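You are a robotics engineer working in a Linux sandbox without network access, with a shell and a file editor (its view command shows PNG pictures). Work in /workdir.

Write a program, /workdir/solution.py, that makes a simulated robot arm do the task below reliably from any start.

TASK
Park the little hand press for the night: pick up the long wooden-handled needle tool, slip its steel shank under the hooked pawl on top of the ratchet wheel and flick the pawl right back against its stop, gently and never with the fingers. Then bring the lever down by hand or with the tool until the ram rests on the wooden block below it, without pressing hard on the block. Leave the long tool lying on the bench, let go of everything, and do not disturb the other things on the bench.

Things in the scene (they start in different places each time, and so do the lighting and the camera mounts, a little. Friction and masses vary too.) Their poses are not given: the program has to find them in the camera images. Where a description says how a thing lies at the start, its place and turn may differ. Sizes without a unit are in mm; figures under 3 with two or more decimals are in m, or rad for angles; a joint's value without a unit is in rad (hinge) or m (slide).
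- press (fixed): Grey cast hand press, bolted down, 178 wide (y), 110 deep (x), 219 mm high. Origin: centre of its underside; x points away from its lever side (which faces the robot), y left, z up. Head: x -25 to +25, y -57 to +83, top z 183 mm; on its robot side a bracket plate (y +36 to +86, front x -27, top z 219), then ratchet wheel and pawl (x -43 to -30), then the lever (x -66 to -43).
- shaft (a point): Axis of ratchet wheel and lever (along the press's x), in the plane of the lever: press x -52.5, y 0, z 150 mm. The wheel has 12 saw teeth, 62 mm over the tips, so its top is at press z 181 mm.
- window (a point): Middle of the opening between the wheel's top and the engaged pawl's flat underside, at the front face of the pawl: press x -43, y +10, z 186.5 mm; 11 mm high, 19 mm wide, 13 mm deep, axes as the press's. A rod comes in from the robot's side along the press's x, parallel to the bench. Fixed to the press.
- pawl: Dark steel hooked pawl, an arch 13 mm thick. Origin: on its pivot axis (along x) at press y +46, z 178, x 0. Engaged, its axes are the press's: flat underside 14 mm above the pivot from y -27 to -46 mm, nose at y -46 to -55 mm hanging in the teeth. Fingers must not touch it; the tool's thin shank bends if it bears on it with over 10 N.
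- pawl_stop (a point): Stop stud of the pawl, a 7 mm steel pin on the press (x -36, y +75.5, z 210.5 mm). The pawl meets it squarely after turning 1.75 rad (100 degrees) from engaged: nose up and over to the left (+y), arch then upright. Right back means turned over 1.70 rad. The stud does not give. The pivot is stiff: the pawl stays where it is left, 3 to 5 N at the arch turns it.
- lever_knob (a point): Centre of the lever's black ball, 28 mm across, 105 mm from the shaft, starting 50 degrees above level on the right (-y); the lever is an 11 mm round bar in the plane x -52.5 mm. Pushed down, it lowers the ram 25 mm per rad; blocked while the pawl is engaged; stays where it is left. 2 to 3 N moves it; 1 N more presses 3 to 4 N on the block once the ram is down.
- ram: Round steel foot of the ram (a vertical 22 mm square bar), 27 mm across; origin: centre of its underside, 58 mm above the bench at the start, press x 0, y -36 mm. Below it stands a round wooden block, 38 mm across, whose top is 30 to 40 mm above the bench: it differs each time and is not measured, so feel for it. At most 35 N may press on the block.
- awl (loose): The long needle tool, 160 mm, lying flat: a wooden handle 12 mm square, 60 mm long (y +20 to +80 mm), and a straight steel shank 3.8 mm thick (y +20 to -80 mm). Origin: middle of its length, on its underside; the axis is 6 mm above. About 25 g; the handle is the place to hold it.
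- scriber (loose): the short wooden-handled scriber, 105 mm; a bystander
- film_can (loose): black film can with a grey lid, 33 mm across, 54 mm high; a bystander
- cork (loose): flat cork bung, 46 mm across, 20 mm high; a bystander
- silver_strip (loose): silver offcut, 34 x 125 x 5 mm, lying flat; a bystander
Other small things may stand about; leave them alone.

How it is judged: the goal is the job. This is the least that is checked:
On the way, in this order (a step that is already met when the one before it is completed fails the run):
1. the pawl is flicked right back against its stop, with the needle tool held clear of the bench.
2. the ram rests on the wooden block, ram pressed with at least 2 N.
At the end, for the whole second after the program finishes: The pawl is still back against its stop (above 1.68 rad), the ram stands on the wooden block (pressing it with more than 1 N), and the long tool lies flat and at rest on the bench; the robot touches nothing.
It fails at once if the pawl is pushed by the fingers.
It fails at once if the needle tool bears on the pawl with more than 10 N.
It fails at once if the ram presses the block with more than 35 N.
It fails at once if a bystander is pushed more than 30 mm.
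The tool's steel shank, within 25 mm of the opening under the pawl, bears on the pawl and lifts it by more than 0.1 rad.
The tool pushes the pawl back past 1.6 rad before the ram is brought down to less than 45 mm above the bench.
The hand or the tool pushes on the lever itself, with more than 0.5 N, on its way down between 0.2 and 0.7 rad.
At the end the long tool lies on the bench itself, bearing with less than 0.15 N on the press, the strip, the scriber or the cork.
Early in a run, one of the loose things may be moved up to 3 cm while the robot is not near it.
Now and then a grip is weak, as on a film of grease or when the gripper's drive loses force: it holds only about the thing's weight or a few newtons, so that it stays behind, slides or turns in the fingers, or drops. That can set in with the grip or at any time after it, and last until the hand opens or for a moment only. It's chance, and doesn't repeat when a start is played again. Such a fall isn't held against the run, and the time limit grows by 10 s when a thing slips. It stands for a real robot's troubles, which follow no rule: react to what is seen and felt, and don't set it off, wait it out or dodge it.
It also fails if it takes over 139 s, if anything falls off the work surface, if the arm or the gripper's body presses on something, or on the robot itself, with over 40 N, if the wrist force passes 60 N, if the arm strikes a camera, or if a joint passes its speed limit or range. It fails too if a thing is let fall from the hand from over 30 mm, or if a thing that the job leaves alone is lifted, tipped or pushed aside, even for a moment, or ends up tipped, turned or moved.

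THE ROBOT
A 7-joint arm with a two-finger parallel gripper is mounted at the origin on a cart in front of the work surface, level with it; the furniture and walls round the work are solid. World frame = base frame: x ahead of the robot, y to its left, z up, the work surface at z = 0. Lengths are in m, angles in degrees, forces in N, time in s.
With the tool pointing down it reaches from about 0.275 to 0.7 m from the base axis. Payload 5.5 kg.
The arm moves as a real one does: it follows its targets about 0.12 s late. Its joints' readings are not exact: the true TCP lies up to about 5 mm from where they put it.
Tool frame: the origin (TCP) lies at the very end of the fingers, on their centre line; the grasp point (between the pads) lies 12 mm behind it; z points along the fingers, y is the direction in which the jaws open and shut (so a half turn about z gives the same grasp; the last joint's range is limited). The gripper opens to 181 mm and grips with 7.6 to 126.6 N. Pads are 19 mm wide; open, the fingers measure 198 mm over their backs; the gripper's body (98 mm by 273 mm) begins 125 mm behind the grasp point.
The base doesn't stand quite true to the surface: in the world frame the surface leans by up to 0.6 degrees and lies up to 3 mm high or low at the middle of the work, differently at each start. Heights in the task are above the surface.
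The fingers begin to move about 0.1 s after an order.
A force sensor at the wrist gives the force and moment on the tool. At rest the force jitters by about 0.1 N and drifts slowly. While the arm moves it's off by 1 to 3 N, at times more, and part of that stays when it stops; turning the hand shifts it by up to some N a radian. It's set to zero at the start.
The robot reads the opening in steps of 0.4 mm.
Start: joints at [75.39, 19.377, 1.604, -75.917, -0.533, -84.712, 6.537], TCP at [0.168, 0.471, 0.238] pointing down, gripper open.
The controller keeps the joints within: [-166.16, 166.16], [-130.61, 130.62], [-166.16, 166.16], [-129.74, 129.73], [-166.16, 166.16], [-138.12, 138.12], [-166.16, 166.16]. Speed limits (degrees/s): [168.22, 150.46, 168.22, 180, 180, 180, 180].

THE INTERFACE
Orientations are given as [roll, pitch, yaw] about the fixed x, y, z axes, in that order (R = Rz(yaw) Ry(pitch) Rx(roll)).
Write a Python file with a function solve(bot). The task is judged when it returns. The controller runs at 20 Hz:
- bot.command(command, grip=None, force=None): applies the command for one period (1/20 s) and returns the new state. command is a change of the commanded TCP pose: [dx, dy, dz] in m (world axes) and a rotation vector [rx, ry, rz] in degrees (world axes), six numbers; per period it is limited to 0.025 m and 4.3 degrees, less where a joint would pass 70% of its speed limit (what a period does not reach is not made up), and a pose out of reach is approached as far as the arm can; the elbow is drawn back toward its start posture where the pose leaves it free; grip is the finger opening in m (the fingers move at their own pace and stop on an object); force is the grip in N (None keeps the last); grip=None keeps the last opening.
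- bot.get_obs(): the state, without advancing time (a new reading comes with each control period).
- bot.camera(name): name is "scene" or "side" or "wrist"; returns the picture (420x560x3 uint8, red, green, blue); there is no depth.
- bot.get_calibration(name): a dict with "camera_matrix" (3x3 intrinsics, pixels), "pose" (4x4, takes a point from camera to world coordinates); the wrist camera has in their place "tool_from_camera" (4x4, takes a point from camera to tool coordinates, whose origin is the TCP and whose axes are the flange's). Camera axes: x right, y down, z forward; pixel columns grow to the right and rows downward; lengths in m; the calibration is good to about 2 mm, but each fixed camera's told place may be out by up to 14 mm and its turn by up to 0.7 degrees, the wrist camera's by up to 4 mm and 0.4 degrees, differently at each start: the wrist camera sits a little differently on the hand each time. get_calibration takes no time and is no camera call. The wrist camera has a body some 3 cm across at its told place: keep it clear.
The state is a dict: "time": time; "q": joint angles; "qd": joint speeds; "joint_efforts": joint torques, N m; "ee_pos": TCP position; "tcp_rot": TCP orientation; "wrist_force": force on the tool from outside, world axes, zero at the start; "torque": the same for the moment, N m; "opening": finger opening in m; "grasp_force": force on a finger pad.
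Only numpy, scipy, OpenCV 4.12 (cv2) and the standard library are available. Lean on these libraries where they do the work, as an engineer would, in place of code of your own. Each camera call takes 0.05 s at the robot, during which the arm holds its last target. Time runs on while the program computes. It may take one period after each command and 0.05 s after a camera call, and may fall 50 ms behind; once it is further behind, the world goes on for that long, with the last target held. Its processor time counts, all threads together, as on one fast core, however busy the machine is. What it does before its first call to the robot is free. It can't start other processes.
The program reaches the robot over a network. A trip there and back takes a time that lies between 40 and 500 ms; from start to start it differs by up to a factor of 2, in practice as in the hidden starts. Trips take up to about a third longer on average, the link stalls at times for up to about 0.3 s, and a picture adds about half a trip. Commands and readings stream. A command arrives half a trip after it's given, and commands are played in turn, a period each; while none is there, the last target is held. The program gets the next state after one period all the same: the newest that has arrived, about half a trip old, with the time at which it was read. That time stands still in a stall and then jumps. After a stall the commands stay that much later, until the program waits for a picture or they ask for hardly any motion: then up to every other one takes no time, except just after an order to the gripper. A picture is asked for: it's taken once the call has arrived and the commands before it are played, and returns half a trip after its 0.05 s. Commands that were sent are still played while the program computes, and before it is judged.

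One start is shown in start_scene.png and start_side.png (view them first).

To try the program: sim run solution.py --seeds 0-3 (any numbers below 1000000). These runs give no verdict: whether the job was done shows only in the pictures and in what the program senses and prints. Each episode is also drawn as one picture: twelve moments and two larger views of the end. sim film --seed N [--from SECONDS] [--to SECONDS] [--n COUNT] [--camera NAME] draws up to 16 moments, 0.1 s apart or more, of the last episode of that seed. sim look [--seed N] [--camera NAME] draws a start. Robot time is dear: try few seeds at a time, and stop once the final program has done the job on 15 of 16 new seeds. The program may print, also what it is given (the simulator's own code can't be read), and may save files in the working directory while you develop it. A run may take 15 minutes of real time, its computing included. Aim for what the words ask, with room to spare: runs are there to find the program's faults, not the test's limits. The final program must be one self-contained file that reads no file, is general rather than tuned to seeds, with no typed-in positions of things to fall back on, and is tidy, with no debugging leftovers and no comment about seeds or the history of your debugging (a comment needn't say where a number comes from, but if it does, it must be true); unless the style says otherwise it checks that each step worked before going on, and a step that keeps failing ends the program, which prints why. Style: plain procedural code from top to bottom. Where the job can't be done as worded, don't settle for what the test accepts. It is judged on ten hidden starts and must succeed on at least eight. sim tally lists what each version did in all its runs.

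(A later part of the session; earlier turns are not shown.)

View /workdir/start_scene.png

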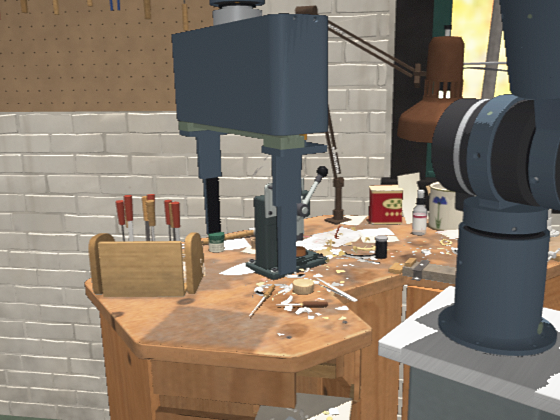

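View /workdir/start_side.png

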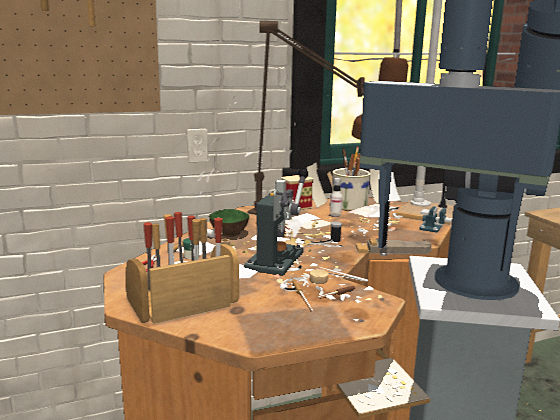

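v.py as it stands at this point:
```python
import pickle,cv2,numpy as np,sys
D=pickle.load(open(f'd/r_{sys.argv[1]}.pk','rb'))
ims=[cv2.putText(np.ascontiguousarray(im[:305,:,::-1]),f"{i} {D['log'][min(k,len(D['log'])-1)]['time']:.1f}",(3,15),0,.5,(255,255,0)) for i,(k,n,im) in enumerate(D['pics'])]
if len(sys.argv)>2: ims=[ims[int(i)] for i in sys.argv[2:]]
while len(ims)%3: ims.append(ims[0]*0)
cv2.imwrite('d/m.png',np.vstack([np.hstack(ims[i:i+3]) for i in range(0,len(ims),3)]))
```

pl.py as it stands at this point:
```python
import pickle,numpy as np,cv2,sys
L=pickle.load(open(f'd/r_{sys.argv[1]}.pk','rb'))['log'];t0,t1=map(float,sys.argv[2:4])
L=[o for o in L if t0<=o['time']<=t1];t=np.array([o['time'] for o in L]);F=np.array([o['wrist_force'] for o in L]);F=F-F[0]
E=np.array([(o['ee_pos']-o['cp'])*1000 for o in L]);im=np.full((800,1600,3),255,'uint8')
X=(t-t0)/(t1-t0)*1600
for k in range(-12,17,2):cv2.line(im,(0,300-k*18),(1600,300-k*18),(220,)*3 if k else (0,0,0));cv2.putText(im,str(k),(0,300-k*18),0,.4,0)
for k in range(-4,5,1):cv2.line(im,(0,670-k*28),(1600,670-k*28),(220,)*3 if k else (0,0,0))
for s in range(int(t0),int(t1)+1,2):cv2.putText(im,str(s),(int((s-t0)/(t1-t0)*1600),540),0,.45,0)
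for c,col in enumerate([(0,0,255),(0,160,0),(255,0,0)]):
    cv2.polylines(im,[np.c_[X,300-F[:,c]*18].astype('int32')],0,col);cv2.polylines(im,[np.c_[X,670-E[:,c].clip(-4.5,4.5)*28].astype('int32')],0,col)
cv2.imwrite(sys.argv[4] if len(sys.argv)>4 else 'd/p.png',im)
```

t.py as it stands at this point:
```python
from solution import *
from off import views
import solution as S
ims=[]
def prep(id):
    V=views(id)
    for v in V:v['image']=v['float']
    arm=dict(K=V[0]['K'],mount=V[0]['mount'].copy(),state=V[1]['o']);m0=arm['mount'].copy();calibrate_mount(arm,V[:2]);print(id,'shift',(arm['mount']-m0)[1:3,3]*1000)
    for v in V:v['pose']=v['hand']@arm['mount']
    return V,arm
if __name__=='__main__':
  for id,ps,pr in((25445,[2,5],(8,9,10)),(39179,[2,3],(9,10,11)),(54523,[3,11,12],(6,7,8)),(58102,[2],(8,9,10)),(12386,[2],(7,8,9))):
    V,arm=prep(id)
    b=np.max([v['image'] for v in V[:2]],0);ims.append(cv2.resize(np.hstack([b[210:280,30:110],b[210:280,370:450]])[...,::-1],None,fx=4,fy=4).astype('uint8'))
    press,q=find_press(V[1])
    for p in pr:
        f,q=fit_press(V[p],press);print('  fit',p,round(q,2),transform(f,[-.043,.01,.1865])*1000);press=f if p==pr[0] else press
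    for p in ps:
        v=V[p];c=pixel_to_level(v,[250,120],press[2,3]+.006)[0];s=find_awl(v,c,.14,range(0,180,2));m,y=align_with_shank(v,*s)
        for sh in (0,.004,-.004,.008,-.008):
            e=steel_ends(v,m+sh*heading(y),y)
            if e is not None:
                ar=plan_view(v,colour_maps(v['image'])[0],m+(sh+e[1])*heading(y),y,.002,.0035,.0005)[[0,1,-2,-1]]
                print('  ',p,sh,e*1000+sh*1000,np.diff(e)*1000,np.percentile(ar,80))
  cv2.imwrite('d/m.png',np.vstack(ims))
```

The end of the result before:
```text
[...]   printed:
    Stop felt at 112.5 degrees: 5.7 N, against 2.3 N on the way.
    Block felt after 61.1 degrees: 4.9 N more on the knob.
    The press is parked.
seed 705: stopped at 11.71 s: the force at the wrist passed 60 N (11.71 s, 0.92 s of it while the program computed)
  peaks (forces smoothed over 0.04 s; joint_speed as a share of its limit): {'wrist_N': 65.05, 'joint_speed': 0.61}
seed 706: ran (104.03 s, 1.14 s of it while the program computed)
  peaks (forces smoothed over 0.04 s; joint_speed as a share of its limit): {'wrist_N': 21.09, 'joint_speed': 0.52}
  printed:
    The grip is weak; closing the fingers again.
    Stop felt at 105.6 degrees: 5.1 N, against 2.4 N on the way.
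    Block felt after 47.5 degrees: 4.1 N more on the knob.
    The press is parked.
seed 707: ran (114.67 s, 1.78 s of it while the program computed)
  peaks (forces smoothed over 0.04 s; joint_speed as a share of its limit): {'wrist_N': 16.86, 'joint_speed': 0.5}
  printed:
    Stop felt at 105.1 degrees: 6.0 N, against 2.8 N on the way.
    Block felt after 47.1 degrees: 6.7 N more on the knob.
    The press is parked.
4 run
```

```bash
cd /workdir && sim film --seed 703 --from 8 --to 53 --n 16 --camera wrist; sim film --seed 705 --from 9.5 --to 11.7 --n 8 --camera side; sim film --seed 704 --from 6 --to 96 --n 16 --camera wrist; cat solution.py wrap.py fT.py > devT.py; sim run devT.py --seeds 703-705 | tee -a d/runs.txt | grep -v choose_grip
```

```text
picture: /workdir/pics/part_7_703.png
picture: /workdir/pics/part_8_705.png
picture: /workdir/pics/part_9_704.png
seed 703: ran (100.99 s, 1.25 s of it while the program computed)
  peaks (forces smoothed over 0.04 s; joint_speed as a share of its limit): {'wrist_N': 12.62, 'joint_speed': 0.42}
  printed:
    id 25984
      [5.2 p1] find_press [535.   47.3  -2.9] -0.1 q0.77
      [5.2 p1] find_awl 0.84
      [5.2 p1] search_for_awl [497.3 346.3   3.1] 164.0
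      [11.0 p2] find_awl 0.61
      [11.0 p2] measure_awl [525.2 337.2   3.9] 163.8
      [11.0 p2] choose_spot [430.2 290.7   3.9] 20.0
      [20.6 p2] lower_fingers ('dz mm', np.float64(-2.0))
      [35.3 p6] find_awl 1.0
      [35.3 p6] measure_awl [428.5 289.9   3.4] 19.4
      [37.7 p6] lower_fingers ('dz mm', np.float64(-2.0))
    The grip is weak; closing the fingers again.
      [42.0 p8] measure_awl None
    The grip on the awl is not sound; taking it again.
      [45.1 p9] find_awl 1.0
      [45.1 p9] measure_awl [430.  290.3   4.6] 19.7
      [47.5 p9] lower_fingers ('dz mm', np.float64(-3.2))
      [49.5 p10] measure_awl None
    The grip on the awl is not sound; taking it again.
      [52.8 p11] find_awl 1.0
      [52.8 p11] measure_awl [430.2 289.7   5.3] 19.4
      [52.8 p11] choose_spot [470.2 310.7   5.3] 0.0
      [55.3 p11] lower_fingers ('dz mm', np.float64(-4.0))
      [67.9 p15] find_awl 1.0
      [67.9 p15] measure_awl [470.  311.    4.8] 0.4
      [70.3 p15] lower_fingers ('dz mm', np.float64(-3.5))
      [72.2 p16] measure_awl [31.5 -0.2  5. ] 0.1
      [73.7 p17] still_held (True, array([0., 0.]))
      [78.1 p18] still_held (True, array([0., 0.]))
      [78.1 p18] sight_press (True, array([534.5,  48.7,  -3.5]), '')
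      [81.4 p19] still_held (True, array([0., 0.]))
    Stop felt at 104.5 degrees: 5.9 N, against 2.7 N on the way.
        gap to pawl mm 5.3 max 5.9
      [98.9 p20] flick_pawl True
    Stopped: probe ends after first try.
seed 704: ran (76.37 s, 1.17 s of it while the program computed)
  peaks (forces smoothed over 0.04 s; joint_speed as a share of its limit): {'wrist_N': 18.66, 'joint_speed': 0.7}
  printed:
    id 89586
      [5.7 p1] find_press [536.3  36.5   0.6] 25.0 q0.73
      [5.7 p1] find_awl 1.0
      [5.7 p1] search_for_awl [499.7 306.9   6.6] 216.0
      [10.3 p2] find_awl 0.98
      [10.3 p2] measure_awl [486.6 304.1   8.2] 217.0
      [10.3 p2] choose_spot [410.2 230.7   8.2] 140.0
      [20.1 p2] lower_fingers ('dz mm', np.float64(-1.5))
      [36.8 p6] find_awl 0.98
      [36.8 p6] measure_awl [408.  231.    2.8] 142.1
      [39.1 p6] lower_fingers ('dz mm', np.float64(3.4))
      [41.5 p7] measure_awl [29.5 -0.   3.3] 0.3
      [43.1 p8] still_held (True, array([0., 0.]))
      [48.5 p9] still_held (True, array([-0.2, -0.4]))
      [48.5 p9] sight_press (True, array([538.7,  38.9,  -0.3]), '')
      [52.0 p10] still_held (True, array([-0.1, -0.3]))
    Stop felt at 112.6 degrees: 5.7 N, against 2.2 N on the way.
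        gap to pawl mm 5.4 max 6.1
      [74.2 p11] flick_pawl True
    Stopped: probe ends after first try.
seed 705: stopped at 11.75 s: the force at the wrist passed 60 N (11.75 s, 0.97 s of it while the program computed)
  peaks (forces smoothed over 0.04 s; joint_speed as a share of its limit): {'wrist_N': 68.51, 'joint_speed': 0.61}
  printed:
    id 72295
      [5.1 p1] find_press [500.   -9.8   2.1] -1.6 q0.80
      [5.1 p1] find_awl 1.0
      [5.1 p1] search_for_awl [555.9 284.1   8.1] 232.0
      [8.4 p2] find_awl 0.98
      [8.4 p2] measure_awl [574.7 270.1   7.6] 232.9
      [8.4 p2] choose_drag ((array([0.6224, 0.2867, 0.0101]), (np.float64(-37.14282613992691), 35, 0)), array([-0.0558,  0.0423,  0.    ]), False)
seed 703 drawn, picture: /workdir/pics/film_102_703.png
seed 704 drawn, picture: /workdir/pics/film_102_704.png
seed 705 drawn, picture: /workdir/pics/film_102_705.png
3 run
```

View /workdir/pics/part_7_703.png

View /workdir/pics/part_8_705.png

```bash
cd /workdir && python3 v.py 25984 2 6 8 10 16 0; cp d/m.png d/m1.png; python3 v.py 72295; cp d/m.png d/m2.png; python3 v.py 89586 6 7 9 10 11; python3 pl.py 89586 52 75
```

View /workdir/d/m1.png

View /workdir/d/m2.png

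View /workdir/d/m.png

View /workdir/d/p.png

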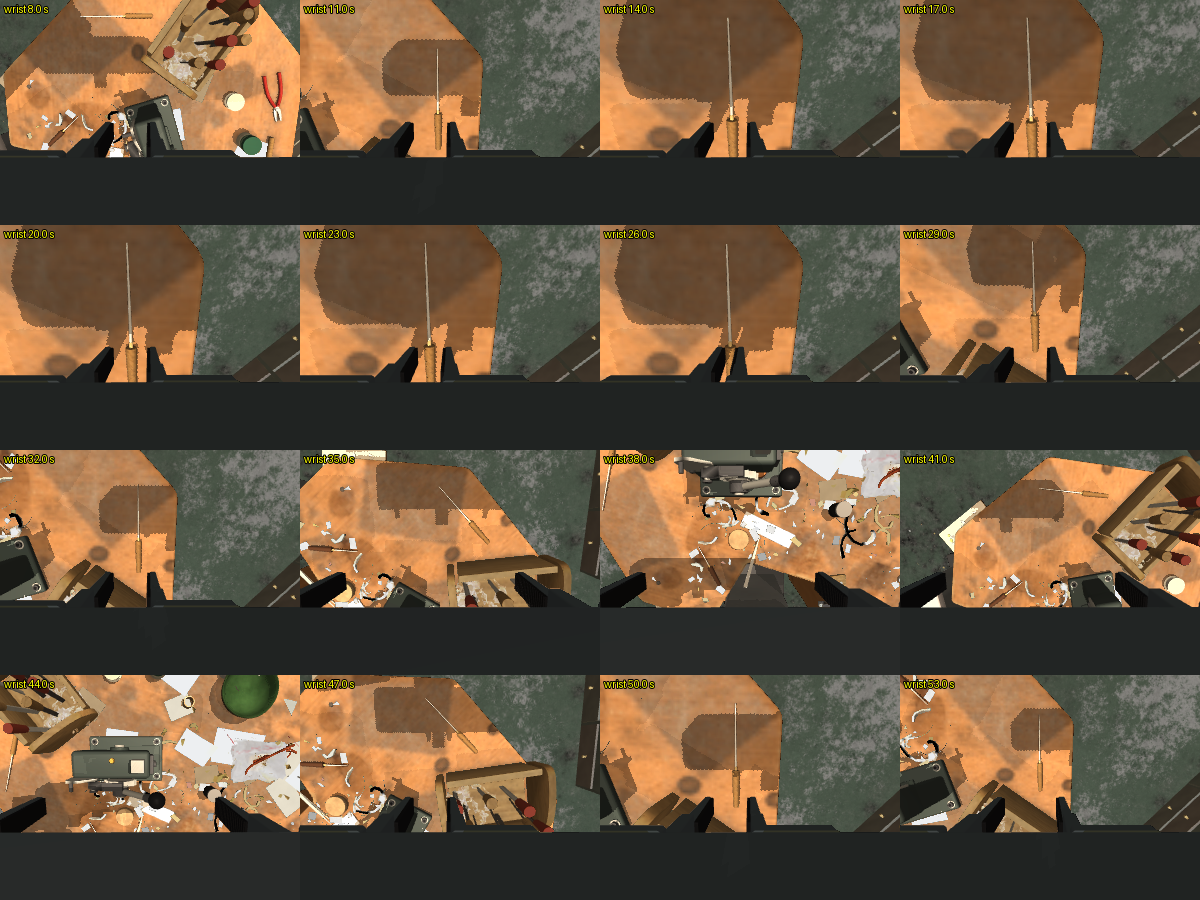

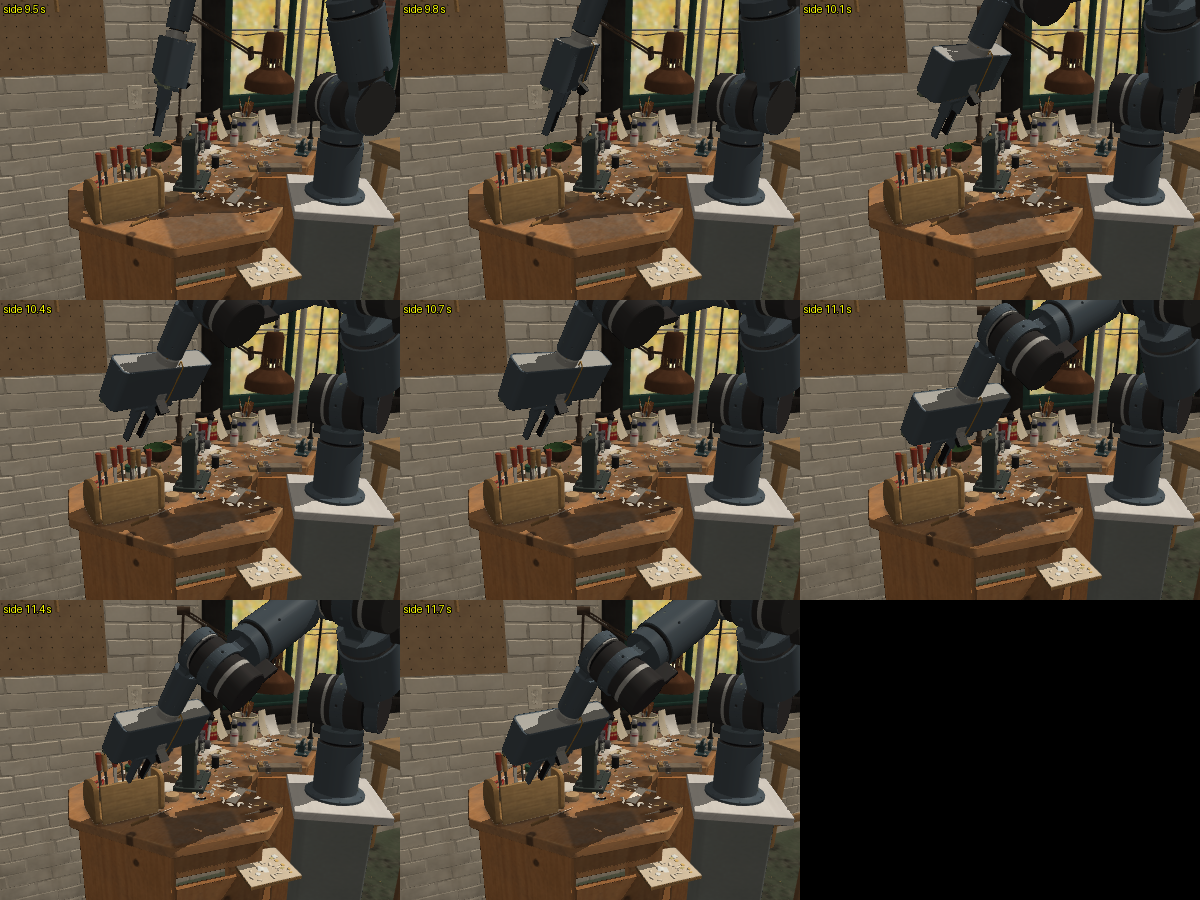

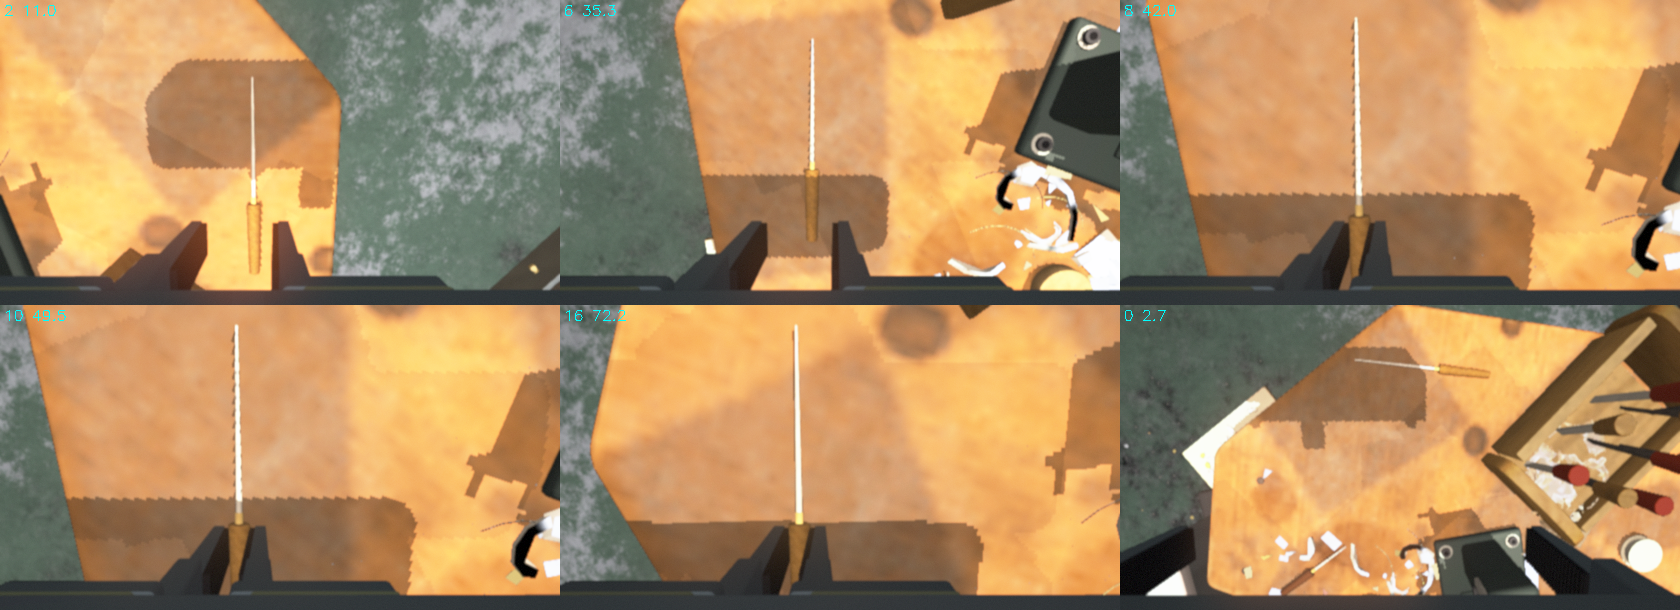

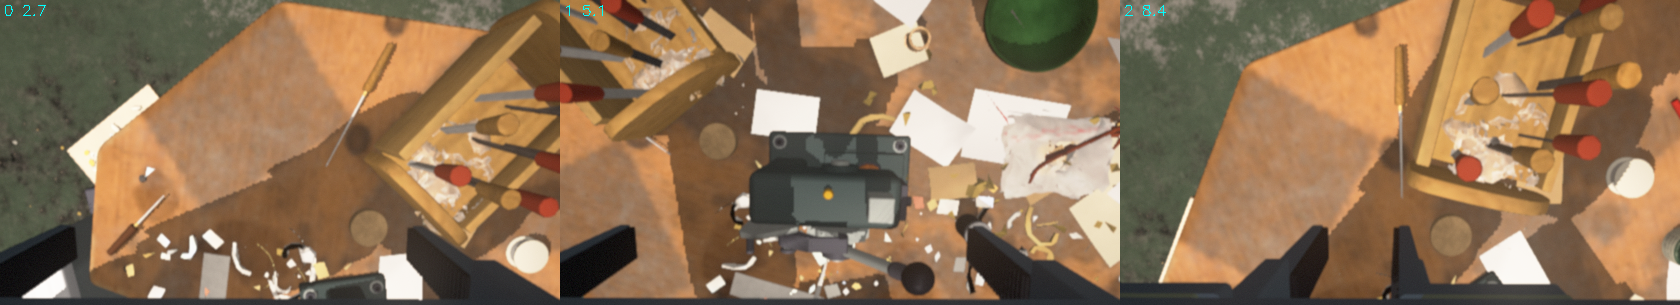

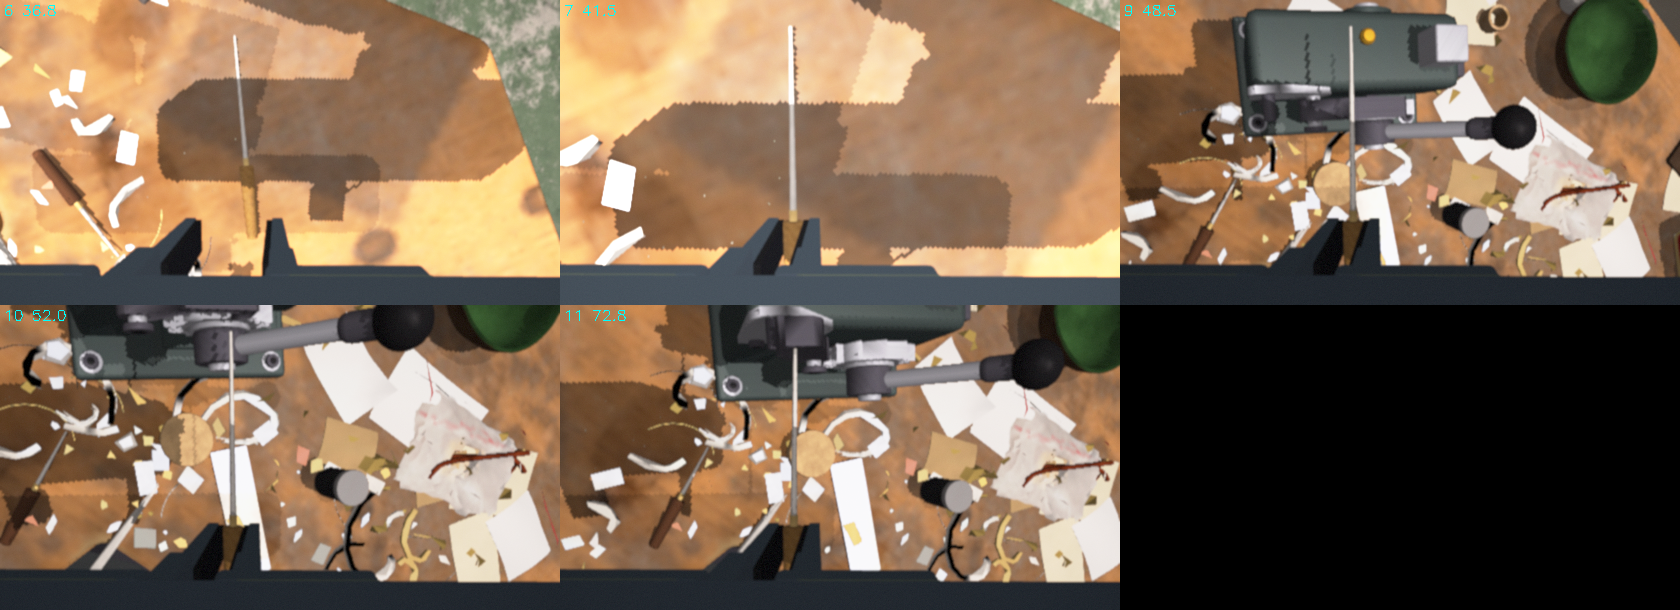

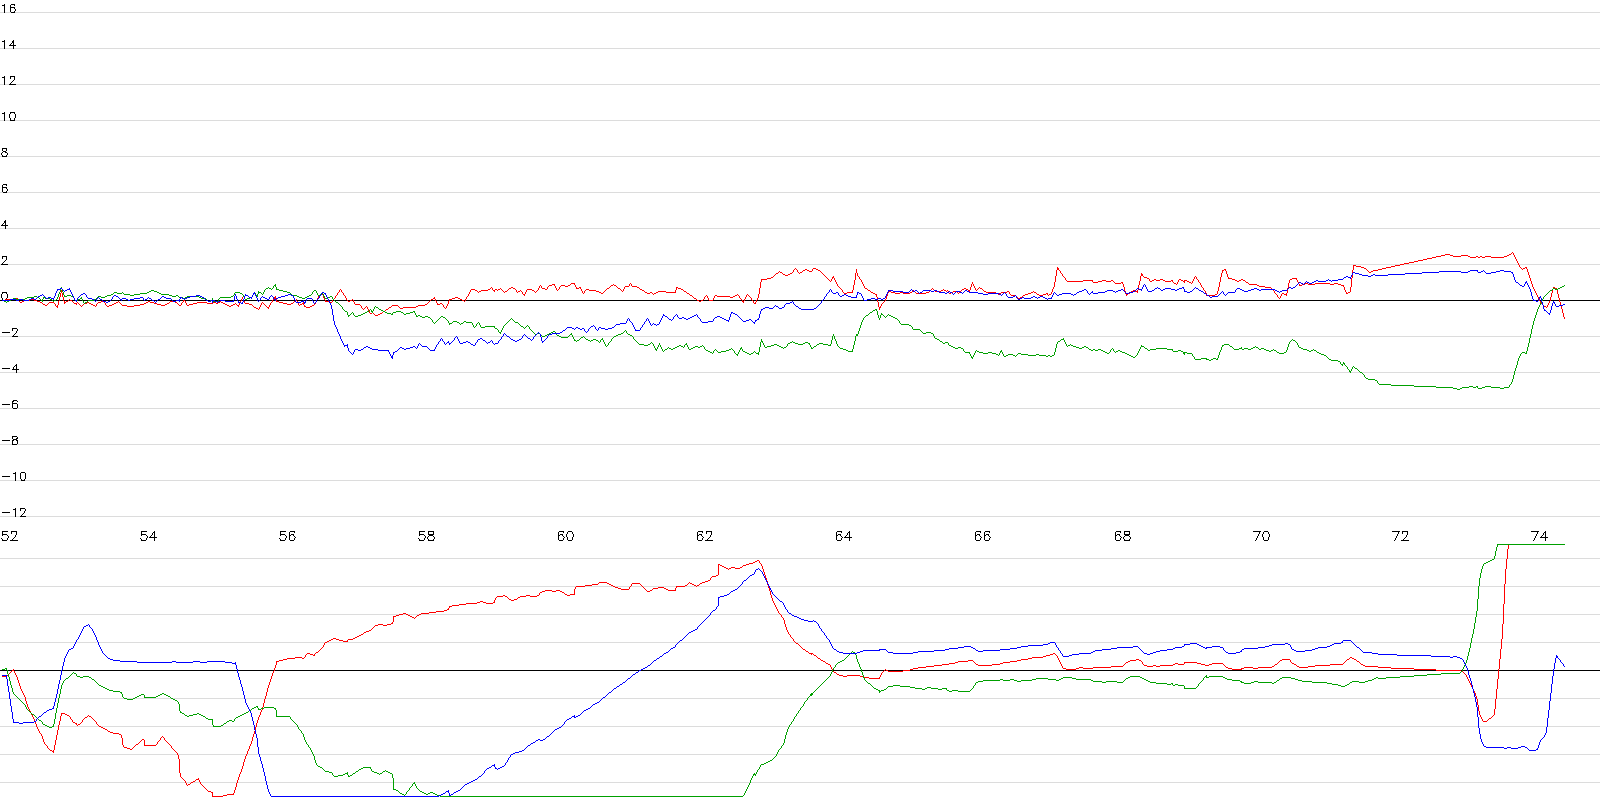

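```bash
cd /workdir && cat > s10.py <<'E'
from t import *
V,arm=prep(25984)
for p in (8,10,16):
    v=from_hand(arm,V[p]);m,y=align_with_shank(v,np.array([.032,0,.003]),0);e=steel_ends(v,m,y,.013);print(p,m,y,e,e is not None and awl_from_ends(v,m,y,e))
    if e is not None:print(np.percentile(plan_view(v,colour_maps(v['image'])[0],m+e[1]*heading(y),y,.002,.0035,.0005)[[0,1,-2,-1]],80))
    strip=plan_view(v,v['image'],m,y,.1,.003,.0001);core=strip[26:35].mean(0);print((np.log((core[:,2]+8)/(core[:,0]+8))[740:980:10]).round(2));print(np.min([np.linalg.norm(core - side.mean(0), axis=1) for side in (strip[:4], strip[-4:])], 0)[1650:1900:10].round())
v=V[2];pl=plan_view(v,cv2.merge(colour_maps(v['image'][:285])),np.array([.5252,.3372,.0039]),163.8,.09,.03,.0015,outside=(1,0,0,6))
g,yl,_,li=cv2.split(cv2.blur(pl,(5,1)));print('steel',(steel_ridge(g,li,3)[20,::5]/.12).round(1));print('pale',(ridge(cv2.blur(yl,(1,3)),6)[20,::5]/.06).round(1));print('warm',(ridge(-cv2.blur(g,(1,3)),6)[20,::5]/.1).round(1))
br=plan_view(v,np.log(v['image'][...,1]+8),np.array([.5252,.3372,.0039]),163.8,.09,.03,.0015);print('dark',(ridge(-cv2.blur(br,(5,3)),6)[20,::5]).round(2));print('light',ridge(li,3)[20,::5].round(2))
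# rack
V,arm=prep(72295);press,_=find_press(V[1])
def tri(a,pa,b,pb):
    A=[];B=[]
    for v,p in((a,pa),(b,pb)):
        o=v['pose'][:3,3];d=pixel_to_level(v,p,0)[0]-o;d/=np.linalg.norm(d);M=np.eye(3)-np.outer(d,d);A.append(M);B.append(M@o)
    return np.linalg.lstsq(np.vstack(A),np.hstack(B),rcond=None)[0]
ims=[]
for v in (V[0],V[2]):
    im=v['image'].copy();ob=find_obstacles(V[0],press)
    pl=plan_view(v,im,np.array([.62,.24,.002]),0,.2,.2,.0005)
    for p in ob[ob[:,2]>.1]:cv2.circle(pl,(int((p[0]-.42)/.0005),int((p[1]-.04)/.0005)),1,(255,0,0) if p[2]>.13 else (0,0,255),-1)
    ims.append(pl)
cv2.imwrite('d/m.png',np.hstack(ims)[...,::-1])
E
python3 s10.py
```

View /workdir/d/m.png

```text
25984 shift [-2.1932  2.8614]
8 [0.032 0.    0.003] 0.033921972 [-0.0079  0.081 ] (array([ 0.0357,  0.0012, -0.0107]), np.float32(0.033921972))
-0.6805197
[-0.96 -0.95 -0.95 -0.94 -0.95 -0.92 -0.82 -0.76 -0.73 -0.73 -0.74 -0.74 -0.65 -0.33 -0.22 -0.22 -0.23 -0.22 -0.13 -0.03 -0.02 -0.01 -0.01 -0.01]
[168. 168. 165. 164. 165. 164. 165. 166. 149. 143. 162. 162. 160. 158. 141. 136.  75.   5.   5.   3.   1.   3.   4.   1.   1.]
10 [0.032 0.    0.003] 0.0 [-0.0084  0.0799] (array([ 0.0349,  0.0013, -0.0124]), np.float32(0.0))
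-0.70391417
[-0.95 -0.94 -0.93 -0.95 -0.87 -0.75 -0.73 -0.74 -0.74 -0.75 -0.71 -0.45 -0.24 -0.22 -0.22 -0.23 -0.23 -0.2  -0.06 -0.01 -0.01 -0.01 -0.02 -0.02]
[165. 165. 166. 168. 162. 157. 163. 162. 168. 167. 155. 150. 161. 165. 161.  73.   0.   2.   2.   4.   2.   4.   4.   1.   2.]
16 [0.032 0.    0.003] 0.054691643 [-0.0149  0.0799] (array([ 0.0315, -0.0002,  0.005 ]), np.float32(0.054691643))
-0.7889056
[-0.95 -0.94 -0.94 -0.95 -0.87 -0.62 -0.42 -0.41 -0.43 -0.45 -0.47 -0.27 -0.04 -0.03 -0.03 -0.04 -0.04 -0.04 -0.03 -0.03 -0.02 -0.02 -0.02 -0.02]
[141. 141. 141. 143. 141. 141. 139. 141. 141. 142. 141. 138. 133. 130. 126.  52.   1.   0.   1.   2.   2.   2.   1.   1.   1.]
steel [-0.  -0.2 -1.4 -1.2 -0.9 -0.4  0.2  0.3 -0.   0.8  3.9  5.3  4.3  4.3  5.   4.3  3.9  3.8  4.   4.1  4.   3.7  3.6  0.8  0. ]
pale [ 0.1 -0.4 -0.9 -0.5 -0.3 -0.7 -0.8 -0.2 -0.1 -0.3 -0.6 -2.6 -3.  -1.5  1.   1.1  0.9  0.9  0.9  0.8  0.7  0.6  0.6  0.2 -0.1]
warm [-0.5 -0.1  2.3  2.7  2.5  2.2  2.   2.   2.3  1.8 -3.3 -5.1 -4.8 -3.7 -4.7 -3.9 -3.2 -3.1 -3.2 -3.3 -3.3 -3.  -2.3 -0.7 -0.5]
dark [-0.03 -0.01  0.12  0.14  0.11  0.12  0.12  0.08  0.08  0.09 -0.1  -0.11 -0.09 -0.07 -0.36 -0.35 -0.29 -0.28 -0.31 -0.3  -0.33 -0.27 -0.23 -0.07 -0.05]
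light [-0.01 -0.   -0.01 -0.    0.    0.    0.02  0.03  0.03  0.06  0.01  0.   -0.01  0.    0.16  0.28  0.26  0.26  0.3   0.29  0.3   0.29  0.27  0.05 -0.  ]
72295 shift [-2.9724  3.3958]
[ WARN:0@1.425] global loadsave.cpp:1063 imwrite_ Unsupported depth image for selected encoder is fallbacked to CV_8U.
```

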